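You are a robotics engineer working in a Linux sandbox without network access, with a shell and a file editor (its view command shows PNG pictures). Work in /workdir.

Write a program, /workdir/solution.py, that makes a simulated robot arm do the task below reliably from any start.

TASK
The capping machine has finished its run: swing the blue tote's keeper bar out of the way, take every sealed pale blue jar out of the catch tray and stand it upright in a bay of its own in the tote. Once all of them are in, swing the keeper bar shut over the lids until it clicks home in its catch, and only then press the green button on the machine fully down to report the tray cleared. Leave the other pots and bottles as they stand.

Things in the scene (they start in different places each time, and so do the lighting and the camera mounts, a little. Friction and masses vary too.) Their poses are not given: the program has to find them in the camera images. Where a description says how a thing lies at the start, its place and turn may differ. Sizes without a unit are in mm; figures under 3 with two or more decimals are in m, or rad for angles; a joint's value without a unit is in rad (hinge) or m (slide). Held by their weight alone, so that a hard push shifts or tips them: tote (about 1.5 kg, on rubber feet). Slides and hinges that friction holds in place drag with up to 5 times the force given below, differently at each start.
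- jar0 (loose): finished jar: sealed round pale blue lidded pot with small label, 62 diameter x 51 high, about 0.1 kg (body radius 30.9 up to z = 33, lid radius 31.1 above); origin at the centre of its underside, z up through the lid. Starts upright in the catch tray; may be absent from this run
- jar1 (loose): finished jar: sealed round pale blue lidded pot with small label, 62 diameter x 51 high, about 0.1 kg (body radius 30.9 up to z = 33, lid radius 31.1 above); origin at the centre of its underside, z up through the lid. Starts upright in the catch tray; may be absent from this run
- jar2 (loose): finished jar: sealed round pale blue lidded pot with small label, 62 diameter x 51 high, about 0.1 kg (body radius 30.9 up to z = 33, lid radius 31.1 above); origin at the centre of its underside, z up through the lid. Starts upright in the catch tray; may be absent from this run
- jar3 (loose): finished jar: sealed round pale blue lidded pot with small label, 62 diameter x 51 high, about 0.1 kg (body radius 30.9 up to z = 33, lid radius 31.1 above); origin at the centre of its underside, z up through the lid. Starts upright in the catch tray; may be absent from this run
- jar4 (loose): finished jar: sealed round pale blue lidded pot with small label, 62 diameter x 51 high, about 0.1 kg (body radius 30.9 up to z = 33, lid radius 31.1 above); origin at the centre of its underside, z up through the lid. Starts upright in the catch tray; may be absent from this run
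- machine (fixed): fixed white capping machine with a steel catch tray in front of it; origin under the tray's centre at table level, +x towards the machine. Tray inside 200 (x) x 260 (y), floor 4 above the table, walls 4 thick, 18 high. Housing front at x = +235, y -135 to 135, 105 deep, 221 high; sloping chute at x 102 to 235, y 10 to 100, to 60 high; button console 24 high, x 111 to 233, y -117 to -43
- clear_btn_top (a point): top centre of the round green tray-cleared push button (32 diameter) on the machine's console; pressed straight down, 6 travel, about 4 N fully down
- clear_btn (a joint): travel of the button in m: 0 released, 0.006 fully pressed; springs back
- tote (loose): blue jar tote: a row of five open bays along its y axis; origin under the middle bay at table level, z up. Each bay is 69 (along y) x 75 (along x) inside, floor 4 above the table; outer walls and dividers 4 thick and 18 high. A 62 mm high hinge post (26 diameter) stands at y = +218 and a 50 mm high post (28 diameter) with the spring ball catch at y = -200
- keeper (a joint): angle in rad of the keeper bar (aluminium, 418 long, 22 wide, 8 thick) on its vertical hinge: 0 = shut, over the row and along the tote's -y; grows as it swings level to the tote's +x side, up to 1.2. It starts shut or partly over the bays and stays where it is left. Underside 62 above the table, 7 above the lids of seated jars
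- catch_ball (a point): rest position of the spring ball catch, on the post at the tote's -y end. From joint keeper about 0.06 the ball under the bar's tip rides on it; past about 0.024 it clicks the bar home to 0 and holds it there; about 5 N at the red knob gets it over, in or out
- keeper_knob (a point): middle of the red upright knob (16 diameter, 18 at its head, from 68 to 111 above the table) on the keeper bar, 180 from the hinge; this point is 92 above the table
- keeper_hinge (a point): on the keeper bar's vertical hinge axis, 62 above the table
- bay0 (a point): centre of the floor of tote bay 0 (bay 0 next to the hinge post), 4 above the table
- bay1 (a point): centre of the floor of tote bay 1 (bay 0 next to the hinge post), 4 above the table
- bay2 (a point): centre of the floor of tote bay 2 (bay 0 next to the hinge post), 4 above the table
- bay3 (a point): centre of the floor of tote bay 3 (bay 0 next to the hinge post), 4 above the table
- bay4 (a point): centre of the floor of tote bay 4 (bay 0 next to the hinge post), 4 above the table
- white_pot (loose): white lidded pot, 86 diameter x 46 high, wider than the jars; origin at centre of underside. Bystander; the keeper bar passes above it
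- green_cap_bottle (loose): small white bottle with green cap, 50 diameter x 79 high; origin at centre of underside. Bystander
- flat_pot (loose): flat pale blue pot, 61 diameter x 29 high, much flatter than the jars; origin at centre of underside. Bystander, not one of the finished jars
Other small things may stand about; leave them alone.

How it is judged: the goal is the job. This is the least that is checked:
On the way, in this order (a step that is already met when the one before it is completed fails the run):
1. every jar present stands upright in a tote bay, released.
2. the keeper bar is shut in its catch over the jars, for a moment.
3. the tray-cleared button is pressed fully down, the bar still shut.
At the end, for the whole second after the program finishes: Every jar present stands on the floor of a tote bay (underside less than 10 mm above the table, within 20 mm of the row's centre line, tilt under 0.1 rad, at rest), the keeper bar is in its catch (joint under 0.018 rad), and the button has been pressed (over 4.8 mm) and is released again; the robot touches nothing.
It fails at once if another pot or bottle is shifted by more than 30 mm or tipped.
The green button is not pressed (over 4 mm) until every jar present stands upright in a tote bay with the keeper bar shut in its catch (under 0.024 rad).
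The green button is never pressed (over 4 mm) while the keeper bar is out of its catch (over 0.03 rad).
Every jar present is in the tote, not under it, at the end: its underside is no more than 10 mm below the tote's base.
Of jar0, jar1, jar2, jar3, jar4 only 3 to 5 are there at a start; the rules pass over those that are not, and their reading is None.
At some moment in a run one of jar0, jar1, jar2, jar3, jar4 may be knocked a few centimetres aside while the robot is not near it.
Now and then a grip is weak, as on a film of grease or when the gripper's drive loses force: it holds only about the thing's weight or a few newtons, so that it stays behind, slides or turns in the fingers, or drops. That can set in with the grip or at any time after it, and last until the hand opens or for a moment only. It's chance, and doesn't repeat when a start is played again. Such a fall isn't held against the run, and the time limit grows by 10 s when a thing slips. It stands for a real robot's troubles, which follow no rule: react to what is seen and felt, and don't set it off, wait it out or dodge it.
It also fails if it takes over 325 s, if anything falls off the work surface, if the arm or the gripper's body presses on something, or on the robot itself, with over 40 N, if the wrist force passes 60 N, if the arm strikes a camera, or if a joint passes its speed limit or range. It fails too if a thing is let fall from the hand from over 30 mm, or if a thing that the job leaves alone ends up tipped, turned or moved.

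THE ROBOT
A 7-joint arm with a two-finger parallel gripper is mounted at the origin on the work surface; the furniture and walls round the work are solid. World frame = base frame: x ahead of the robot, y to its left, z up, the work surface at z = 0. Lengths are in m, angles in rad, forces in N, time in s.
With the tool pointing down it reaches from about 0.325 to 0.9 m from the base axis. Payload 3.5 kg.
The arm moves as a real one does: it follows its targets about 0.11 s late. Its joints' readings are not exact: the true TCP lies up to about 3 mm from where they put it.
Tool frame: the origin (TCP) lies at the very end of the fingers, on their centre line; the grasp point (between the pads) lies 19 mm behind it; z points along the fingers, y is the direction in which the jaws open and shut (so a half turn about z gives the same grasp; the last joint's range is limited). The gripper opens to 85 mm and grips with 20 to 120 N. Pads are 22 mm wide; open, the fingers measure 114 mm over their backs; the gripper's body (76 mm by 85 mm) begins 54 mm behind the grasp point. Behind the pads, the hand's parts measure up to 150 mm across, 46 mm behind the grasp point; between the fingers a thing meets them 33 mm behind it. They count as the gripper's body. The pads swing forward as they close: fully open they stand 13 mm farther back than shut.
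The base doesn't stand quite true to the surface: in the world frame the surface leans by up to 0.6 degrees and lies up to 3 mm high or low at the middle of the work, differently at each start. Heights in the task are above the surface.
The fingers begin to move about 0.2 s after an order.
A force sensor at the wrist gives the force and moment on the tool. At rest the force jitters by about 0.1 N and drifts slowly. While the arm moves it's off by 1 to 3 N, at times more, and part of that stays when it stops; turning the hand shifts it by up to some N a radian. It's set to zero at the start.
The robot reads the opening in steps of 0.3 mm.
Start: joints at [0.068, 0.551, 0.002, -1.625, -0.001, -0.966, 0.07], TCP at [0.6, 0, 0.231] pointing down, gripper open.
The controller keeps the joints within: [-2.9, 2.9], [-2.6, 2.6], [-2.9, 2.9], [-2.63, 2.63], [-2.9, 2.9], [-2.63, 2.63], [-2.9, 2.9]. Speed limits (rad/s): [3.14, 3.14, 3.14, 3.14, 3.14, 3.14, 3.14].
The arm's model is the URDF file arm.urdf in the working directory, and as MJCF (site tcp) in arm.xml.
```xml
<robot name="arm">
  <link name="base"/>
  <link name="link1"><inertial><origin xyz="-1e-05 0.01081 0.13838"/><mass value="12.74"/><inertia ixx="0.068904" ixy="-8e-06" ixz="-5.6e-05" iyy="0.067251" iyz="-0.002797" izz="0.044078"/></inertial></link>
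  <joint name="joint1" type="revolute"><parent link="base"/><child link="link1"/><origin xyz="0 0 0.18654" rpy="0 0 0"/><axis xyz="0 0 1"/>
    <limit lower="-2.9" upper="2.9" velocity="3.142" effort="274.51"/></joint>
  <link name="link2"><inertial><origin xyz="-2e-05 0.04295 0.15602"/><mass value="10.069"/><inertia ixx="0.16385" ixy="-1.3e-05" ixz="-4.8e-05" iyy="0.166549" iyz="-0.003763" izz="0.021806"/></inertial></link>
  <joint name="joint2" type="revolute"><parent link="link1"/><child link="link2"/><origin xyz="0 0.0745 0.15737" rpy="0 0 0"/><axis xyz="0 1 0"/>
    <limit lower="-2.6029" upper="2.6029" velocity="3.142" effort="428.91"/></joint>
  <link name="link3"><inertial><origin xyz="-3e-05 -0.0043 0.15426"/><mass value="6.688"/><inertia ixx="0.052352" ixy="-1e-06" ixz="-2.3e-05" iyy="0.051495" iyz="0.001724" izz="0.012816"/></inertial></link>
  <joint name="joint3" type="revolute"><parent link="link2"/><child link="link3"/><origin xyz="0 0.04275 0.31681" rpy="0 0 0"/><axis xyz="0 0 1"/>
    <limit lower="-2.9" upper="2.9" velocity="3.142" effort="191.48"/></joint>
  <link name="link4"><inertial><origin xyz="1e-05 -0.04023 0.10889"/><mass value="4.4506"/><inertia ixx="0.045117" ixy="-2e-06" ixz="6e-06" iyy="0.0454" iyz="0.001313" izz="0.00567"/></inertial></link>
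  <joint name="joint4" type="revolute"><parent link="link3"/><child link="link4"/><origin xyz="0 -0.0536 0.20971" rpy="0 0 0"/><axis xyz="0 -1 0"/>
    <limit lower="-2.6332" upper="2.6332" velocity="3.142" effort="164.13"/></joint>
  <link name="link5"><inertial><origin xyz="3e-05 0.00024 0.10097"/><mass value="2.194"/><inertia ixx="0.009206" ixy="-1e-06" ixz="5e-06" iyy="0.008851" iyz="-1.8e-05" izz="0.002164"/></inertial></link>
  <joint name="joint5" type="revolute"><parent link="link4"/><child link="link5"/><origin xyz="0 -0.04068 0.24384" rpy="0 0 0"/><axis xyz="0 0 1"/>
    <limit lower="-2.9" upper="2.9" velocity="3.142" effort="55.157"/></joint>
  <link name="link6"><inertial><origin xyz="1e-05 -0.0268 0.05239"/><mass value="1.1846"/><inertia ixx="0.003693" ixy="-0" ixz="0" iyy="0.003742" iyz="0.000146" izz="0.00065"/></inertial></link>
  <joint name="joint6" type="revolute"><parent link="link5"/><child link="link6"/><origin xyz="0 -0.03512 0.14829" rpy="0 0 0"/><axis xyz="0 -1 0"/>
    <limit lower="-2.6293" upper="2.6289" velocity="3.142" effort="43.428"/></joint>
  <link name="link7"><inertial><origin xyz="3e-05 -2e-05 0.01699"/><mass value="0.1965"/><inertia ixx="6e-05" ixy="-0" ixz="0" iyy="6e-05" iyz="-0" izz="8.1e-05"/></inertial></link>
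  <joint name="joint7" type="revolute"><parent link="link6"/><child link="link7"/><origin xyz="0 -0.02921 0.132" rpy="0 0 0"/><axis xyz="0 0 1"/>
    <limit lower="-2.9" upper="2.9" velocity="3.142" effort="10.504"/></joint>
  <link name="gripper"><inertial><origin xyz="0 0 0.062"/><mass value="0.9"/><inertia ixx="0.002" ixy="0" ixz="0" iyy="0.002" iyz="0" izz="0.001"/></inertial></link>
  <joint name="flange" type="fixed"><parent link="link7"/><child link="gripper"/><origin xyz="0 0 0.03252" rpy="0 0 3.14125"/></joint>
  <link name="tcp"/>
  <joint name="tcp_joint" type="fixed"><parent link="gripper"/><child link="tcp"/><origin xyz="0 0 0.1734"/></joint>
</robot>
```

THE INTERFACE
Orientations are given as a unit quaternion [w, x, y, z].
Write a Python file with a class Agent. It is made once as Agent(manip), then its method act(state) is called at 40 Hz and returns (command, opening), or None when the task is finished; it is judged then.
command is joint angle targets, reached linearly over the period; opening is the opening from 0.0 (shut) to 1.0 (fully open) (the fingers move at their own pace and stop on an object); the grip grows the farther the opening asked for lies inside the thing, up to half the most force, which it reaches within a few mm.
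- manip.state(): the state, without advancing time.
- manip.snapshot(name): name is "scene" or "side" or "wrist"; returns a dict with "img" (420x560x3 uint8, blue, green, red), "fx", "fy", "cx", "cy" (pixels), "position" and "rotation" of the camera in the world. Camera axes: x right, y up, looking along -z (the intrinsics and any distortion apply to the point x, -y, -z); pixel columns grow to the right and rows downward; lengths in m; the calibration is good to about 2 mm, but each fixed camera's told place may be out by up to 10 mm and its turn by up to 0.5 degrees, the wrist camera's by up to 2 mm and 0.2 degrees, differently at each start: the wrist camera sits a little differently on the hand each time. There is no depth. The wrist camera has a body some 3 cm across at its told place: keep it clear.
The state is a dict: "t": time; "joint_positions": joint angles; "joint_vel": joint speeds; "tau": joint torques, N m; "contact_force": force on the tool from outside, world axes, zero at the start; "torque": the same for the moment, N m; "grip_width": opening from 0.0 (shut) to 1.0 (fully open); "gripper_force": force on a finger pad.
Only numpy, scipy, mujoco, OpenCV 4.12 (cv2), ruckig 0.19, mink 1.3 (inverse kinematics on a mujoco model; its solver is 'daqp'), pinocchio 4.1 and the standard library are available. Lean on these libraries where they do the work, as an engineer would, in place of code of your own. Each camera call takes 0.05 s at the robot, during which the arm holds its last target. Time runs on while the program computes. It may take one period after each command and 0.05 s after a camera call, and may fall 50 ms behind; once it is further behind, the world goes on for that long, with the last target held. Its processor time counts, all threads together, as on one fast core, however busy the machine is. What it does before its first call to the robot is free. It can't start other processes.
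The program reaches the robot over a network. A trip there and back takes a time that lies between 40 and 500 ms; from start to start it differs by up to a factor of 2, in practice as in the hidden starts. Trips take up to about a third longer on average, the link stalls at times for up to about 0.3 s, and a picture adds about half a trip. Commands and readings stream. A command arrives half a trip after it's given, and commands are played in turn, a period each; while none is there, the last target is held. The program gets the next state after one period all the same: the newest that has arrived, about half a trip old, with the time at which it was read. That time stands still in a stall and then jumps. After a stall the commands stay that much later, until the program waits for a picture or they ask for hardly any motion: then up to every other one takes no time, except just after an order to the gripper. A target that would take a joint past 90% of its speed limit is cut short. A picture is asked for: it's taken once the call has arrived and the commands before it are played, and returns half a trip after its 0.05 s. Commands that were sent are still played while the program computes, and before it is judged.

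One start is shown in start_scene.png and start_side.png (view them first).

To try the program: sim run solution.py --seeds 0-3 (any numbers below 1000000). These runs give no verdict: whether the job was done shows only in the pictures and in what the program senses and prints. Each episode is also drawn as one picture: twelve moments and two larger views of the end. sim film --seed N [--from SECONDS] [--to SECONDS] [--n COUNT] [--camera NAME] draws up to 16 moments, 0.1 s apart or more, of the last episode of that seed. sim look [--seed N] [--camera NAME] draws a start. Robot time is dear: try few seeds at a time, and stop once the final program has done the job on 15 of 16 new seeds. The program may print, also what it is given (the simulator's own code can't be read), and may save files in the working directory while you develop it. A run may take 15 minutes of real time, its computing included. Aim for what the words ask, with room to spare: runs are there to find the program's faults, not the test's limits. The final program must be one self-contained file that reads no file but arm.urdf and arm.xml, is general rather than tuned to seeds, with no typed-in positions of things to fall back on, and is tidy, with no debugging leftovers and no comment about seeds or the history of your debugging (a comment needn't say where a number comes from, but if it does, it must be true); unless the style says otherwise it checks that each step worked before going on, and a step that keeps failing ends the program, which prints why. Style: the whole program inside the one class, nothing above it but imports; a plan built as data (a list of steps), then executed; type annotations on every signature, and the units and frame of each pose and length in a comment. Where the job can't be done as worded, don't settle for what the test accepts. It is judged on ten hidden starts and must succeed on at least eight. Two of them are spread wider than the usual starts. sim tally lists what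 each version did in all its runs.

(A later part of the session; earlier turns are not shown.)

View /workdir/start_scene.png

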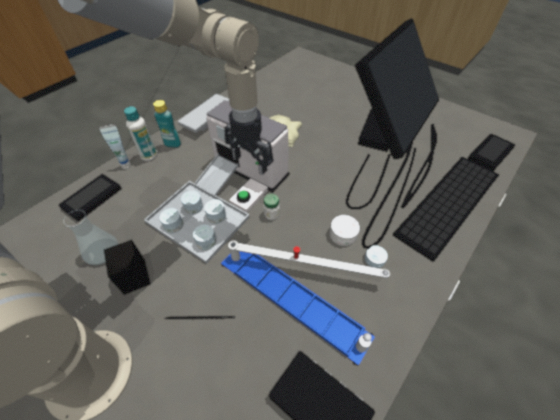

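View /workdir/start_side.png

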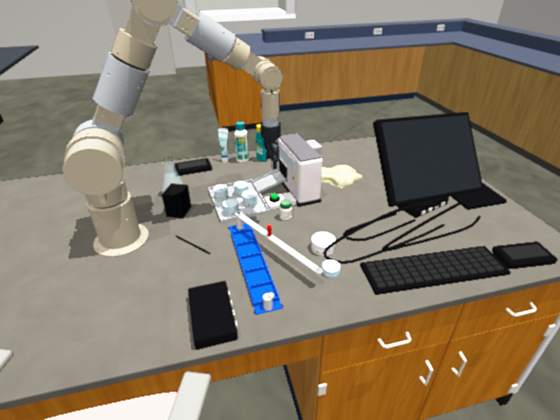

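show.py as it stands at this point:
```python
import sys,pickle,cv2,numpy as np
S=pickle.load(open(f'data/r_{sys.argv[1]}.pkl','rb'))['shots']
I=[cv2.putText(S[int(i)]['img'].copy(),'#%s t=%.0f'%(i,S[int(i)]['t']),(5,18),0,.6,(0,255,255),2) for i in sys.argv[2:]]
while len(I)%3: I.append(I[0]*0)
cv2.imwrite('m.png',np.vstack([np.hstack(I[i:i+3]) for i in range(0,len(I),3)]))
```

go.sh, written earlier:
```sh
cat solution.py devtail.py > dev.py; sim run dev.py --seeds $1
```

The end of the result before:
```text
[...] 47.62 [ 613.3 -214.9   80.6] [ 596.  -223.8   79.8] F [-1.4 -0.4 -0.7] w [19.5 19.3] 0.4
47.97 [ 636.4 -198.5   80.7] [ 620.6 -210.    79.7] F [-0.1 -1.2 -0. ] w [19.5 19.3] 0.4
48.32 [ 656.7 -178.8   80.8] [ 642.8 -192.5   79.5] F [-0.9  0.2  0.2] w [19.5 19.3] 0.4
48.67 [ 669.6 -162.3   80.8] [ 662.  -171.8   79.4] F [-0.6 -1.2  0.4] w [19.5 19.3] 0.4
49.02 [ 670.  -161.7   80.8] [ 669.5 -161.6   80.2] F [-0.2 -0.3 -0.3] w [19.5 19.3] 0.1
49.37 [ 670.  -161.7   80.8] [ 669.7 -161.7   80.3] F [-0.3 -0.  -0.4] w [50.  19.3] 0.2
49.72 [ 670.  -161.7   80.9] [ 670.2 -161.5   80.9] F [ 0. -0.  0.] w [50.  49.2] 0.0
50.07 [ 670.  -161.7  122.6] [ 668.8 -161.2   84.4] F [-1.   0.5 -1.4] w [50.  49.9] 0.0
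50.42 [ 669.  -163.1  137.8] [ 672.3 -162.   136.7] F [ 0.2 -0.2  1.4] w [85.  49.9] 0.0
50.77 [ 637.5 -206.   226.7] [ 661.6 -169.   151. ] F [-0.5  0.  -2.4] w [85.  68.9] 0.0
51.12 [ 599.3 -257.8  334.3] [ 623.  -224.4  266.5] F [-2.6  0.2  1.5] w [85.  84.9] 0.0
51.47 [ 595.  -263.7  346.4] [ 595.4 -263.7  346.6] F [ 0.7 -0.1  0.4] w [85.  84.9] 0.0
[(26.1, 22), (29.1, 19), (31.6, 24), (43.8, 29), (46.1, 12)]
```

```bash
cd /workdir; sh go.sh 4-7
```

```text
seed 4: ran (176.87 s, 1.33 s of it while the program computed)
  peaks (forces smoothed over 0.04 s; joint_speed as a share of its limit): {'wrist_N': 24.47, 'joint_speed': 0.6}
  printed:
    Done: 5 jars stowed, keeper bar shut, button pressed.
    log 574630
seed 5: ran (130.25 s, 0.92 s of it while the program computed)
  peaks (forces smoothed over 0.04 s; joint_speed as a share of its limit): {'wrist_N': 29.47, 'joint_speed': 0.68}
  printed:
    Done: 3 jars stowed, keeper bar shut, button pressed.
    log 503903
seed 6: ran (177.0 s, 1.43 s of it while the program computed)
  peaks (forces smoothed over 0.04 s; joint_speed as a share of its limit): {'wrist_N': 26.09, 'joint_speed': 0.65}
  printed:
    Done: 5 jars stowed, keeper bar shut, button pressed.
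    log 662397
seed 7: ran (143.45 s, 1.63 s of it while the program computed)
  peaks (forces smoothed over 0.04 s; joint_speed as a share of its limit): {'wrist_N': 24.34, 'joint_speed': 0.67}
  printed:
    32 s: 'stow jar 1', try 1: the jar is no longer where it was seen
    Done: 3 jars stowed, keeper bar shut, button pressed.
    log 225520
seed 4 drawn, picture: /workdir/pics/film_15_4.png
seed 5 drawn, picture: /workdir/pics/film_15_5.png
seed 6 drawn, picture: /workdir/pics/film_15_6.png
seed 7 drawn, picture: /workdir/pics/film_15_7.png
4 run
```

```bash
cd /workdir; grep -v -e _is_jar -e _find_knob data/r_225520.log | head -60; for t in 574630 503903 662397; do echo $t; grep -e YAW -e FEEL -e _set_down -e _pick -e "KEEPER -\?0.0" data/r_$t.log | sed 's/\[[^]]*\] d/d/'; done; python3 show.py 225520 12 15 16
```

View /workdir/m.png

View /workdir/pics/film_15_4.png

```text
   2.5 KEEPER 0.3158 mount [0. 0. 0. 0. 0. 0. 0. 0.]
   2.5 _measure_tote #2 1 [ 581.6 -163.2    0.    40.5    0.     0. ] d [ 1.3 -0.4  0. ] sup 0.86 cpu 0.04
   2.5 KEEPER 0.3099 mount [0. 0. 0. 0. 0. 0. 0. 0.]
  10.7 _measure_tote #6 5 [ 584.  -162.4    0.2   46.3   -0.8    9.1] d [2.4 0.8 0.2] sup 0.86 cpu 0.25
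  10.7 KEEPER 0.3063 mount [-1.4 -0.3  0.  -0.8  5.4 -6.   3.8 -2.3]
  15.2 MACHINE [ 530.6  316.8    0.  -157.1    0.     0. ]
  15.2 _find_jars #10 1 [493.8 236.5   7.6   0.    0.    0. ] d [ 0.4 -1.2 -0.2] sup 0.81 cpu 0.02
  15.2 _find_jars #10 1 [564.3 359.6   8.8   0.    0.    0. ] d [ 0.4  2.5 -0.1] sup 0.70 cpu 0.01
  15.2 _find_jars #10 1 [487.6 410.7   9.4   0.    0.    0. ] d [ 2.3 -2.8 -0. ] sup 0.72 cpu 0.02
  17.9 _find_jars #12 2 [493.5 234.9   7.7   0.    0.    0. ] d [2.3 1.  3.7] sup 0.85 cpu 0.03
  17.9 _find_jars #12 2 [564.5 357.6   8.8   0.    0.    0. ] d [1.3 1.4 4.8] sup 0.89 cpu 0.03
  17.9 _find_jars #12 2 [487.8 408.8   9.5   0.    0.    0. ] d [ 4.6 -4.6  5.5] sup 0.83 cpu 0.03
  20.1 KEEPER 0.3136 mount [-1.4 -0.3  0.  -0.8  5.4 -6.   3.8 -2.3]
  27.4 _measure_tote #14 1 [ 583.9 -162.7    0.2   44.5   -0.8    9.1] d [-0.1 -0.3  0. ] sup 0.96 cpu 0.03
  27.4 KEEPER 1.0258 mount [-1.4 -0.3  0.  -0.8  5.4 -6.   3.8 -2.3]
  29.6 _find_jars #15 1 [564.7 357.7   8.8   0.    0.    0. ] d [-3.1 -1.8 -0. ] sup 0.84 cpu 0.02
  29.6 _find_jars #15 1 [487.9 408.9   8.8   0.    0.    0. ] d [-2.6  0.7 -0. ] sup 0.85 cpu 0.02
  29.6 _find_jars #15 1 [493.6 234.6   8.8   0.    0.    0. ] d [-1.6  1.3 -0. ] sup 0.82 cpu 0.02
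  29.6 YAW 0.88 gap 97.4
  32.5 _pick #16 1 [498.6 232.4   8.8   0.    0.    0. ] d [ 5.  -2.2  0. ] sup 0.13 cpu 0.03
  35.0 _measure_tote #17 1 [ 583.8 -162.6    0.2   44.5   -0.8    9.1] d [-0.   0.1  0. ] sup 0.96 cpu 0.04
  35.0 KEEPER 1.0251 mount [-1.4 -0.3  0.  -0.8  5.4 -6.   3.8 -2.3]
  40.8 _find_jars #20 4 [455.5 238.6  17.4   0.   70.5 218.8] d [-2.8 10.5  9.7] sup 0.86 cpu 0.07
  40.8 _find_jars #20 4 [565.1 358.1   8.3   0.  -11.5  11.2] d [ 0.4  1.1 -0.6] sup 0.81 cpu 0.04
  40.8 _find_jars #20 4 [488.  409.3   8.4   0.   -5.3   3.2] d [-2.3 -0.5 -1. ] sup 0.86 cpu 0.04
  40.8 _find_jars #20 4 [ 708.3 -395.     0.9    0.    40.2 -397.5] d [ -1.2 -17.8  -1.3] sup 0.63 cpu 0.06
  41.9 _find_jars #21 1 [457.4 229.1   8.8   0.    0.    0. ] d [-0.3  2.   0. ] sup 0.98 cpu 0.02
  41.9 _find_jars #21 1 [564.7 357.7   8.8   0.    0.    0. ] d [-3.1 -1.8 -0. ] sup 0.82 cpu 0.02
  41.9 _find_jars #21 1 [488.  408.9   8.8   0.    0.    0. ] d [-2.5  0.6  0. ] sup 0.88 cpu 0.02
  41.9 YAW 0.72 gap 113.5
  44.8 _pick #22 1 [457.2 229.8   8.8   0.    0.    0. ] d [-0.3  0.7  0. ] sup 0.93 cpu 0.02
  51.1 YAW -1.53 gap 38.5
  61.8 FEEL above lowest 3.6 F [0.5 0.1 7. ] took 4.3
  63.5 _set_down #23 1 [ 591.1 -308.     2.8   44.5   -0.8    9.1] d [0.7 0.5 0. ] sup 0.95 cpu 0.02
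  66.2 _find_jars #24 1 [564.6 357.7   8.8   0.    0.    0. ] d [-3.2 -1.8 -0. ] sup 0.85 cpu 0.02
  66.2 _find_jars #24 1 [487.9 408.9   8.8   0.    0.    0. ] d [-2.6  0.6  0. ] sup 0.86 cpu 0.02
  66.2 YAW -1.17 gap 20.4
  67.8 _pick #25 1 [564.  358.2   8.8   0.    0.    0. ] d [-0.6  0.5  0. ] sup 0.93 cpu 0.02
  74.0 YAW -1.53 gap 42.7
  82.8 FEEL above lowest 9.5 F [-0.3 -0.4  3.4] took 3.3
  84.4 _set_down #26 1 [ 588.  -235.4    3.5   44.5   -0.8    9.1] d [0.9 0.2 0. ] sup 0.95 cpu 0.02
  86.9 _find_jars #27 1 [487.8 409.    8.8   0.    0.    0. ] d [-2.6  0.8  0. ] sup 0.86 cpu 0.02
  86.9 YAW -0.95 gap 111.8
  88.6 _pick #28 1 [487.3 409.1   8.8   0.    0.    0. ] d [-0.6  0.   0. ] sup 0.87 cpu 0.02
  94.8 YAW -1.53 gap 42.7
 103.5 FEEL above lowest 9.4 F [-0.  -0.9  2.7] took 3.3
 105.1 _set_down #29 1 [ 584.9 -162.8    4.2   44.5   -0.8    9.1] d [ 1.  -0.2  0. ] sup 0.95 cpu 0.02
 107.2 _measure_tote #30 1 [ 583.8 -162.6    0.2   44.2   -0.8    9.1] d [-0.1 -0.   0. ] sup 0.87 cpu 0.04
 107.2 KEEPER 1.0255 mount [-1.4 -0.3  0.  -0.8  5.4 -6.   3.8 -2.3]
 113.0 _find_jars #33 4 [ 584.5 -163.4    5.8    0.    -8.1    8.2] d [ 0.8 -0.7  1.6] sup 0.92 cpu 0.05
 113.0 _find_jars #33 4 [ 590.7 -308.6    5.9    0.   -14.2   17. ] d [0.4 1.9 3.1] sup 0.97 cpu 0.04
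 113.0 _find_jars #33 4 [ 587.4 -236.     5.7    0.   -10.8    9.4] d [ 0.4 -1.4  2.2] sup 0.90 cpu 0.05
 113.0 _find_jars #33 4 [ 708.2 -394.3    1.6    0.    45.  -390.7] d [ -1.1 -17.   -0.6] sup 0.66 cpu 0.07
 115.5 KEEPER 1.0214 mount [-1.4 -0.3  0.  -0.8  5.4 -6.   3.8 -2.3]
 133.6 _measure_tote #35 1 [ 584.  -162.7    0.2   45.6   -0.8    9.1] d [ 0.3 -0.   0. ] sup 0.99 cpu 0.03
 133.6 KEEPER -0.0072 mount [-1.4 -0.3  0.  -0.8  5.4 -6.   3.8 -2.3]
 133.6 YAW 1.18 gap 23.2
 135.7 _press_button #36 1 [663.3 215.   49.8   0.    0.    0. ] d [-0.   0.2  0. ] sup 0.98 cpu 0.01
 140.5 FEEL above lowest 11.2 F [-1.7  0.7  9.7] took 2.8
574630
  30.0 YAW 0.94 gap 21.7
  32.8 _pick #16 1 d [-0.5  0.5  0. ] sup 0.98 cpu 0.02
  39.0 YAW -1.63 gap 38.0
  49.0 FEEL above lowest 10.3 F [0.3 1.8 4.2] took 3.2
  50.6 _set_down #17 1 d [ 0.8 -0.1  0. ] sup 0.83 cpu 0.02
  53.4 YAW -2.37 gap 20.7
  55.2 _pick #19 1 d [-0.3  0.9  0. ] sup 0.94 cpu 0.02
  61.5 YAW -1.63 gap 42.8
  69.8 FEEL above lowest 10.1 F [0.2 1.7 5.4] took 3.2
  71.4 _set_down #20 1 d [0.7 0.3 0. ] sup 0.91 cpu 0.02
  74.0 YAW -1.50 gap 33.4
  75.7 _pick #22 1 d [0.1 0.4 0. ] sup 0.90 cpu 0.02
  82.0 YAW -1.63 gap 42.8
  90.3 FEEL above lowest 9.5 F [-0.1  1.5  4.1] took 3.3
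  92.0 _set_down #23 1 d [0.6 0.3 0. ] sup 0.86 cpu 0.02
  94.4 YAW -0.71 gap 42.4
  96.0 _pick #25 1 d [-0.1  0.1  0. ] sup 0.85 cpu 0.02
 102.2 YAW -1.63 gap 42.8
 110.6 FEEL above lowest 9.2 F [0.4 2.4 4.4] took 3.3
 112.3 _set_down #26 1 d [ 0.5 -0.1  0. ] sup 0.92 cpu 0.02
 114.6 YAW 2.84 gap 26.0
 118.6 _pick #28 1 d [-0.1  0.3  0. ] sup 0.86 cpu 0.02
 124.8 YAW -2.03 gap 19.6
 134.8 FEEL above lowest 9.7 F [0.2 1.7 5.6] took 3.2
 136.4 _set_down #29 1 d [ 0.9 -0.2  0. ] sup 0.83 cpu 0.02
 167.2 KEEPER -0.0011 mount [-1.7 -0.7  0.  -1.3  4.9 -6.4  2.4 -2.6]
 167.2 YAW -0.92 gap 26.4
 174.0 FEEL above lowest 13.5 F [-1.7  1.2 10. ] took 2.5
503903
  29.6 YAW -1.60 gap 22.3
  31.2 _pick #16 1 d [-0.5  0.9  0. ] sup 0.95 cpu 0.02
  37.5 YAW -1.65 gap 38.5
  46.4 FEEL above lowest 9.5 F [ 0.7 -0.4  5.4] took 3.2
  48.0 _set_down #17 1 d [0.2 0.4 0. ] sup 0.89 cpu 0.02
  50.6 YAW -0.40 gap 20.6
  52.6 _pick #19 1 d [-1.   0.1  0. ] sup 0.94 cpu 0.01
  58.9 YAW -1.65 gap 42.7
  67.3 FEEL above lowest 8.9 F [ 0.5 -0.4  4.6] took 3.3
  69.0 _set_down #20 1 d [ 0.3 -0.3  0. ] sup 0.94 cpu 0.02
  71.4 YAW 2.38 gap 21.3
  75.3 _pick #22 1 d [-0.3 -0.3  0. ] sup 0.94 cpu 0.02
  81.5 YAW -1.65 gap 42.7
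  91.7 FEEL above lowest 8.2 F [-1.6  2.9 22.1] took 3.5
  93.4 _set_down #23 1 d [ 0.3 -0.8  0. ] sup 0.92 cpu 0.02
 120.9 KEEPER -0.0058 mount [-2.3 -1.  -0.   0.4  3.  -9.2  2.6 -2. ]
 120.9 YAW 0.93 gap 21.0
 127.3 FEEL above lowest 12.6 F [-2.8  0.3 11.1] took 2.5
662397
  30.5 YAW 0.38 gap 20.9
  33.1 _pick #16 1 d [-0.6  0.   0. ] sup 0.92 cpu 0.02
  39.4 YAW -1.60 gap 38.1
  49.2 FEEL above lowest 10.3 F [-0.4  1.1  4.6] took 3.4
  50.9 _set_down #17 1 d [0.9 0.1 0. ] sup 0.95 cpu 0.01
  53.7 YAW -1.85 gap 26.5
  55.3 _pick #19 1 d [0.1 0.5 0. ] sup 0.97 cpu 0.02
  61.5 YAW -1.60 gap 42.8
  70.6 FEEL above lowest 10.1 F [-0.7  0.5  5.2] took 3.6
  72.2 _set_down #20 1 d [0.7 0.7 0. ] sup 0.82 cpu 0.02
  74.8 YAW -1.24 gap 19.9
  76.4 _pick #22 1 d [-0.6  0.3  0. ] sup 0.94 cpu 0.02
  82.7 YAW -1.60 gap 42.8
  91.2 FEEL above lowest 10.4 F [0.7 0.6 3.7] took 3.2
  93.0 _set_down #23 1 d [0.8 1.  0. ] sup 0.90 cpu 0.02
  95.5 YAW 0.41 gap 100.0
  98.0 _pick #25 1 d [-0.5  0.4  0. ] sup 0.94 cpu 0.02
 102.0 YAW -1.60 gap 42.8
 110.2 FEEL above lowest 10.2 F [-0.7  1.   5. ] took 3.4
 111.9 _set_down #26 1 d [0.8 0.1 0. ] sup 0.97 cpu 0.02
 114.0 YAW -1.04 gap 118.9
 115.7 _pick #28 1 d [-0.2  0.3  0. ] sup 0.96 cpu 0.02
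 122.0 YAW -2.00 gap 19.4
 130.3 FEEL above lowest 9.7 F [-0.5  1.   4.5] took 3.4
 132.0 _set_down #29 1 d [1.3 0.6 0. ] sup 0.85 cpu 0.02
 166.6 KEEPER -0.0019 mount [-1.6 -1.5  0.  -1.7  5.2 -7.7  2.6 -1.5]
 166.6 YAW 1.07 gap 23.2
 174.1 FEEL above lowest 9.5 F [-4.6  0.2  9.5] took 3.3
```

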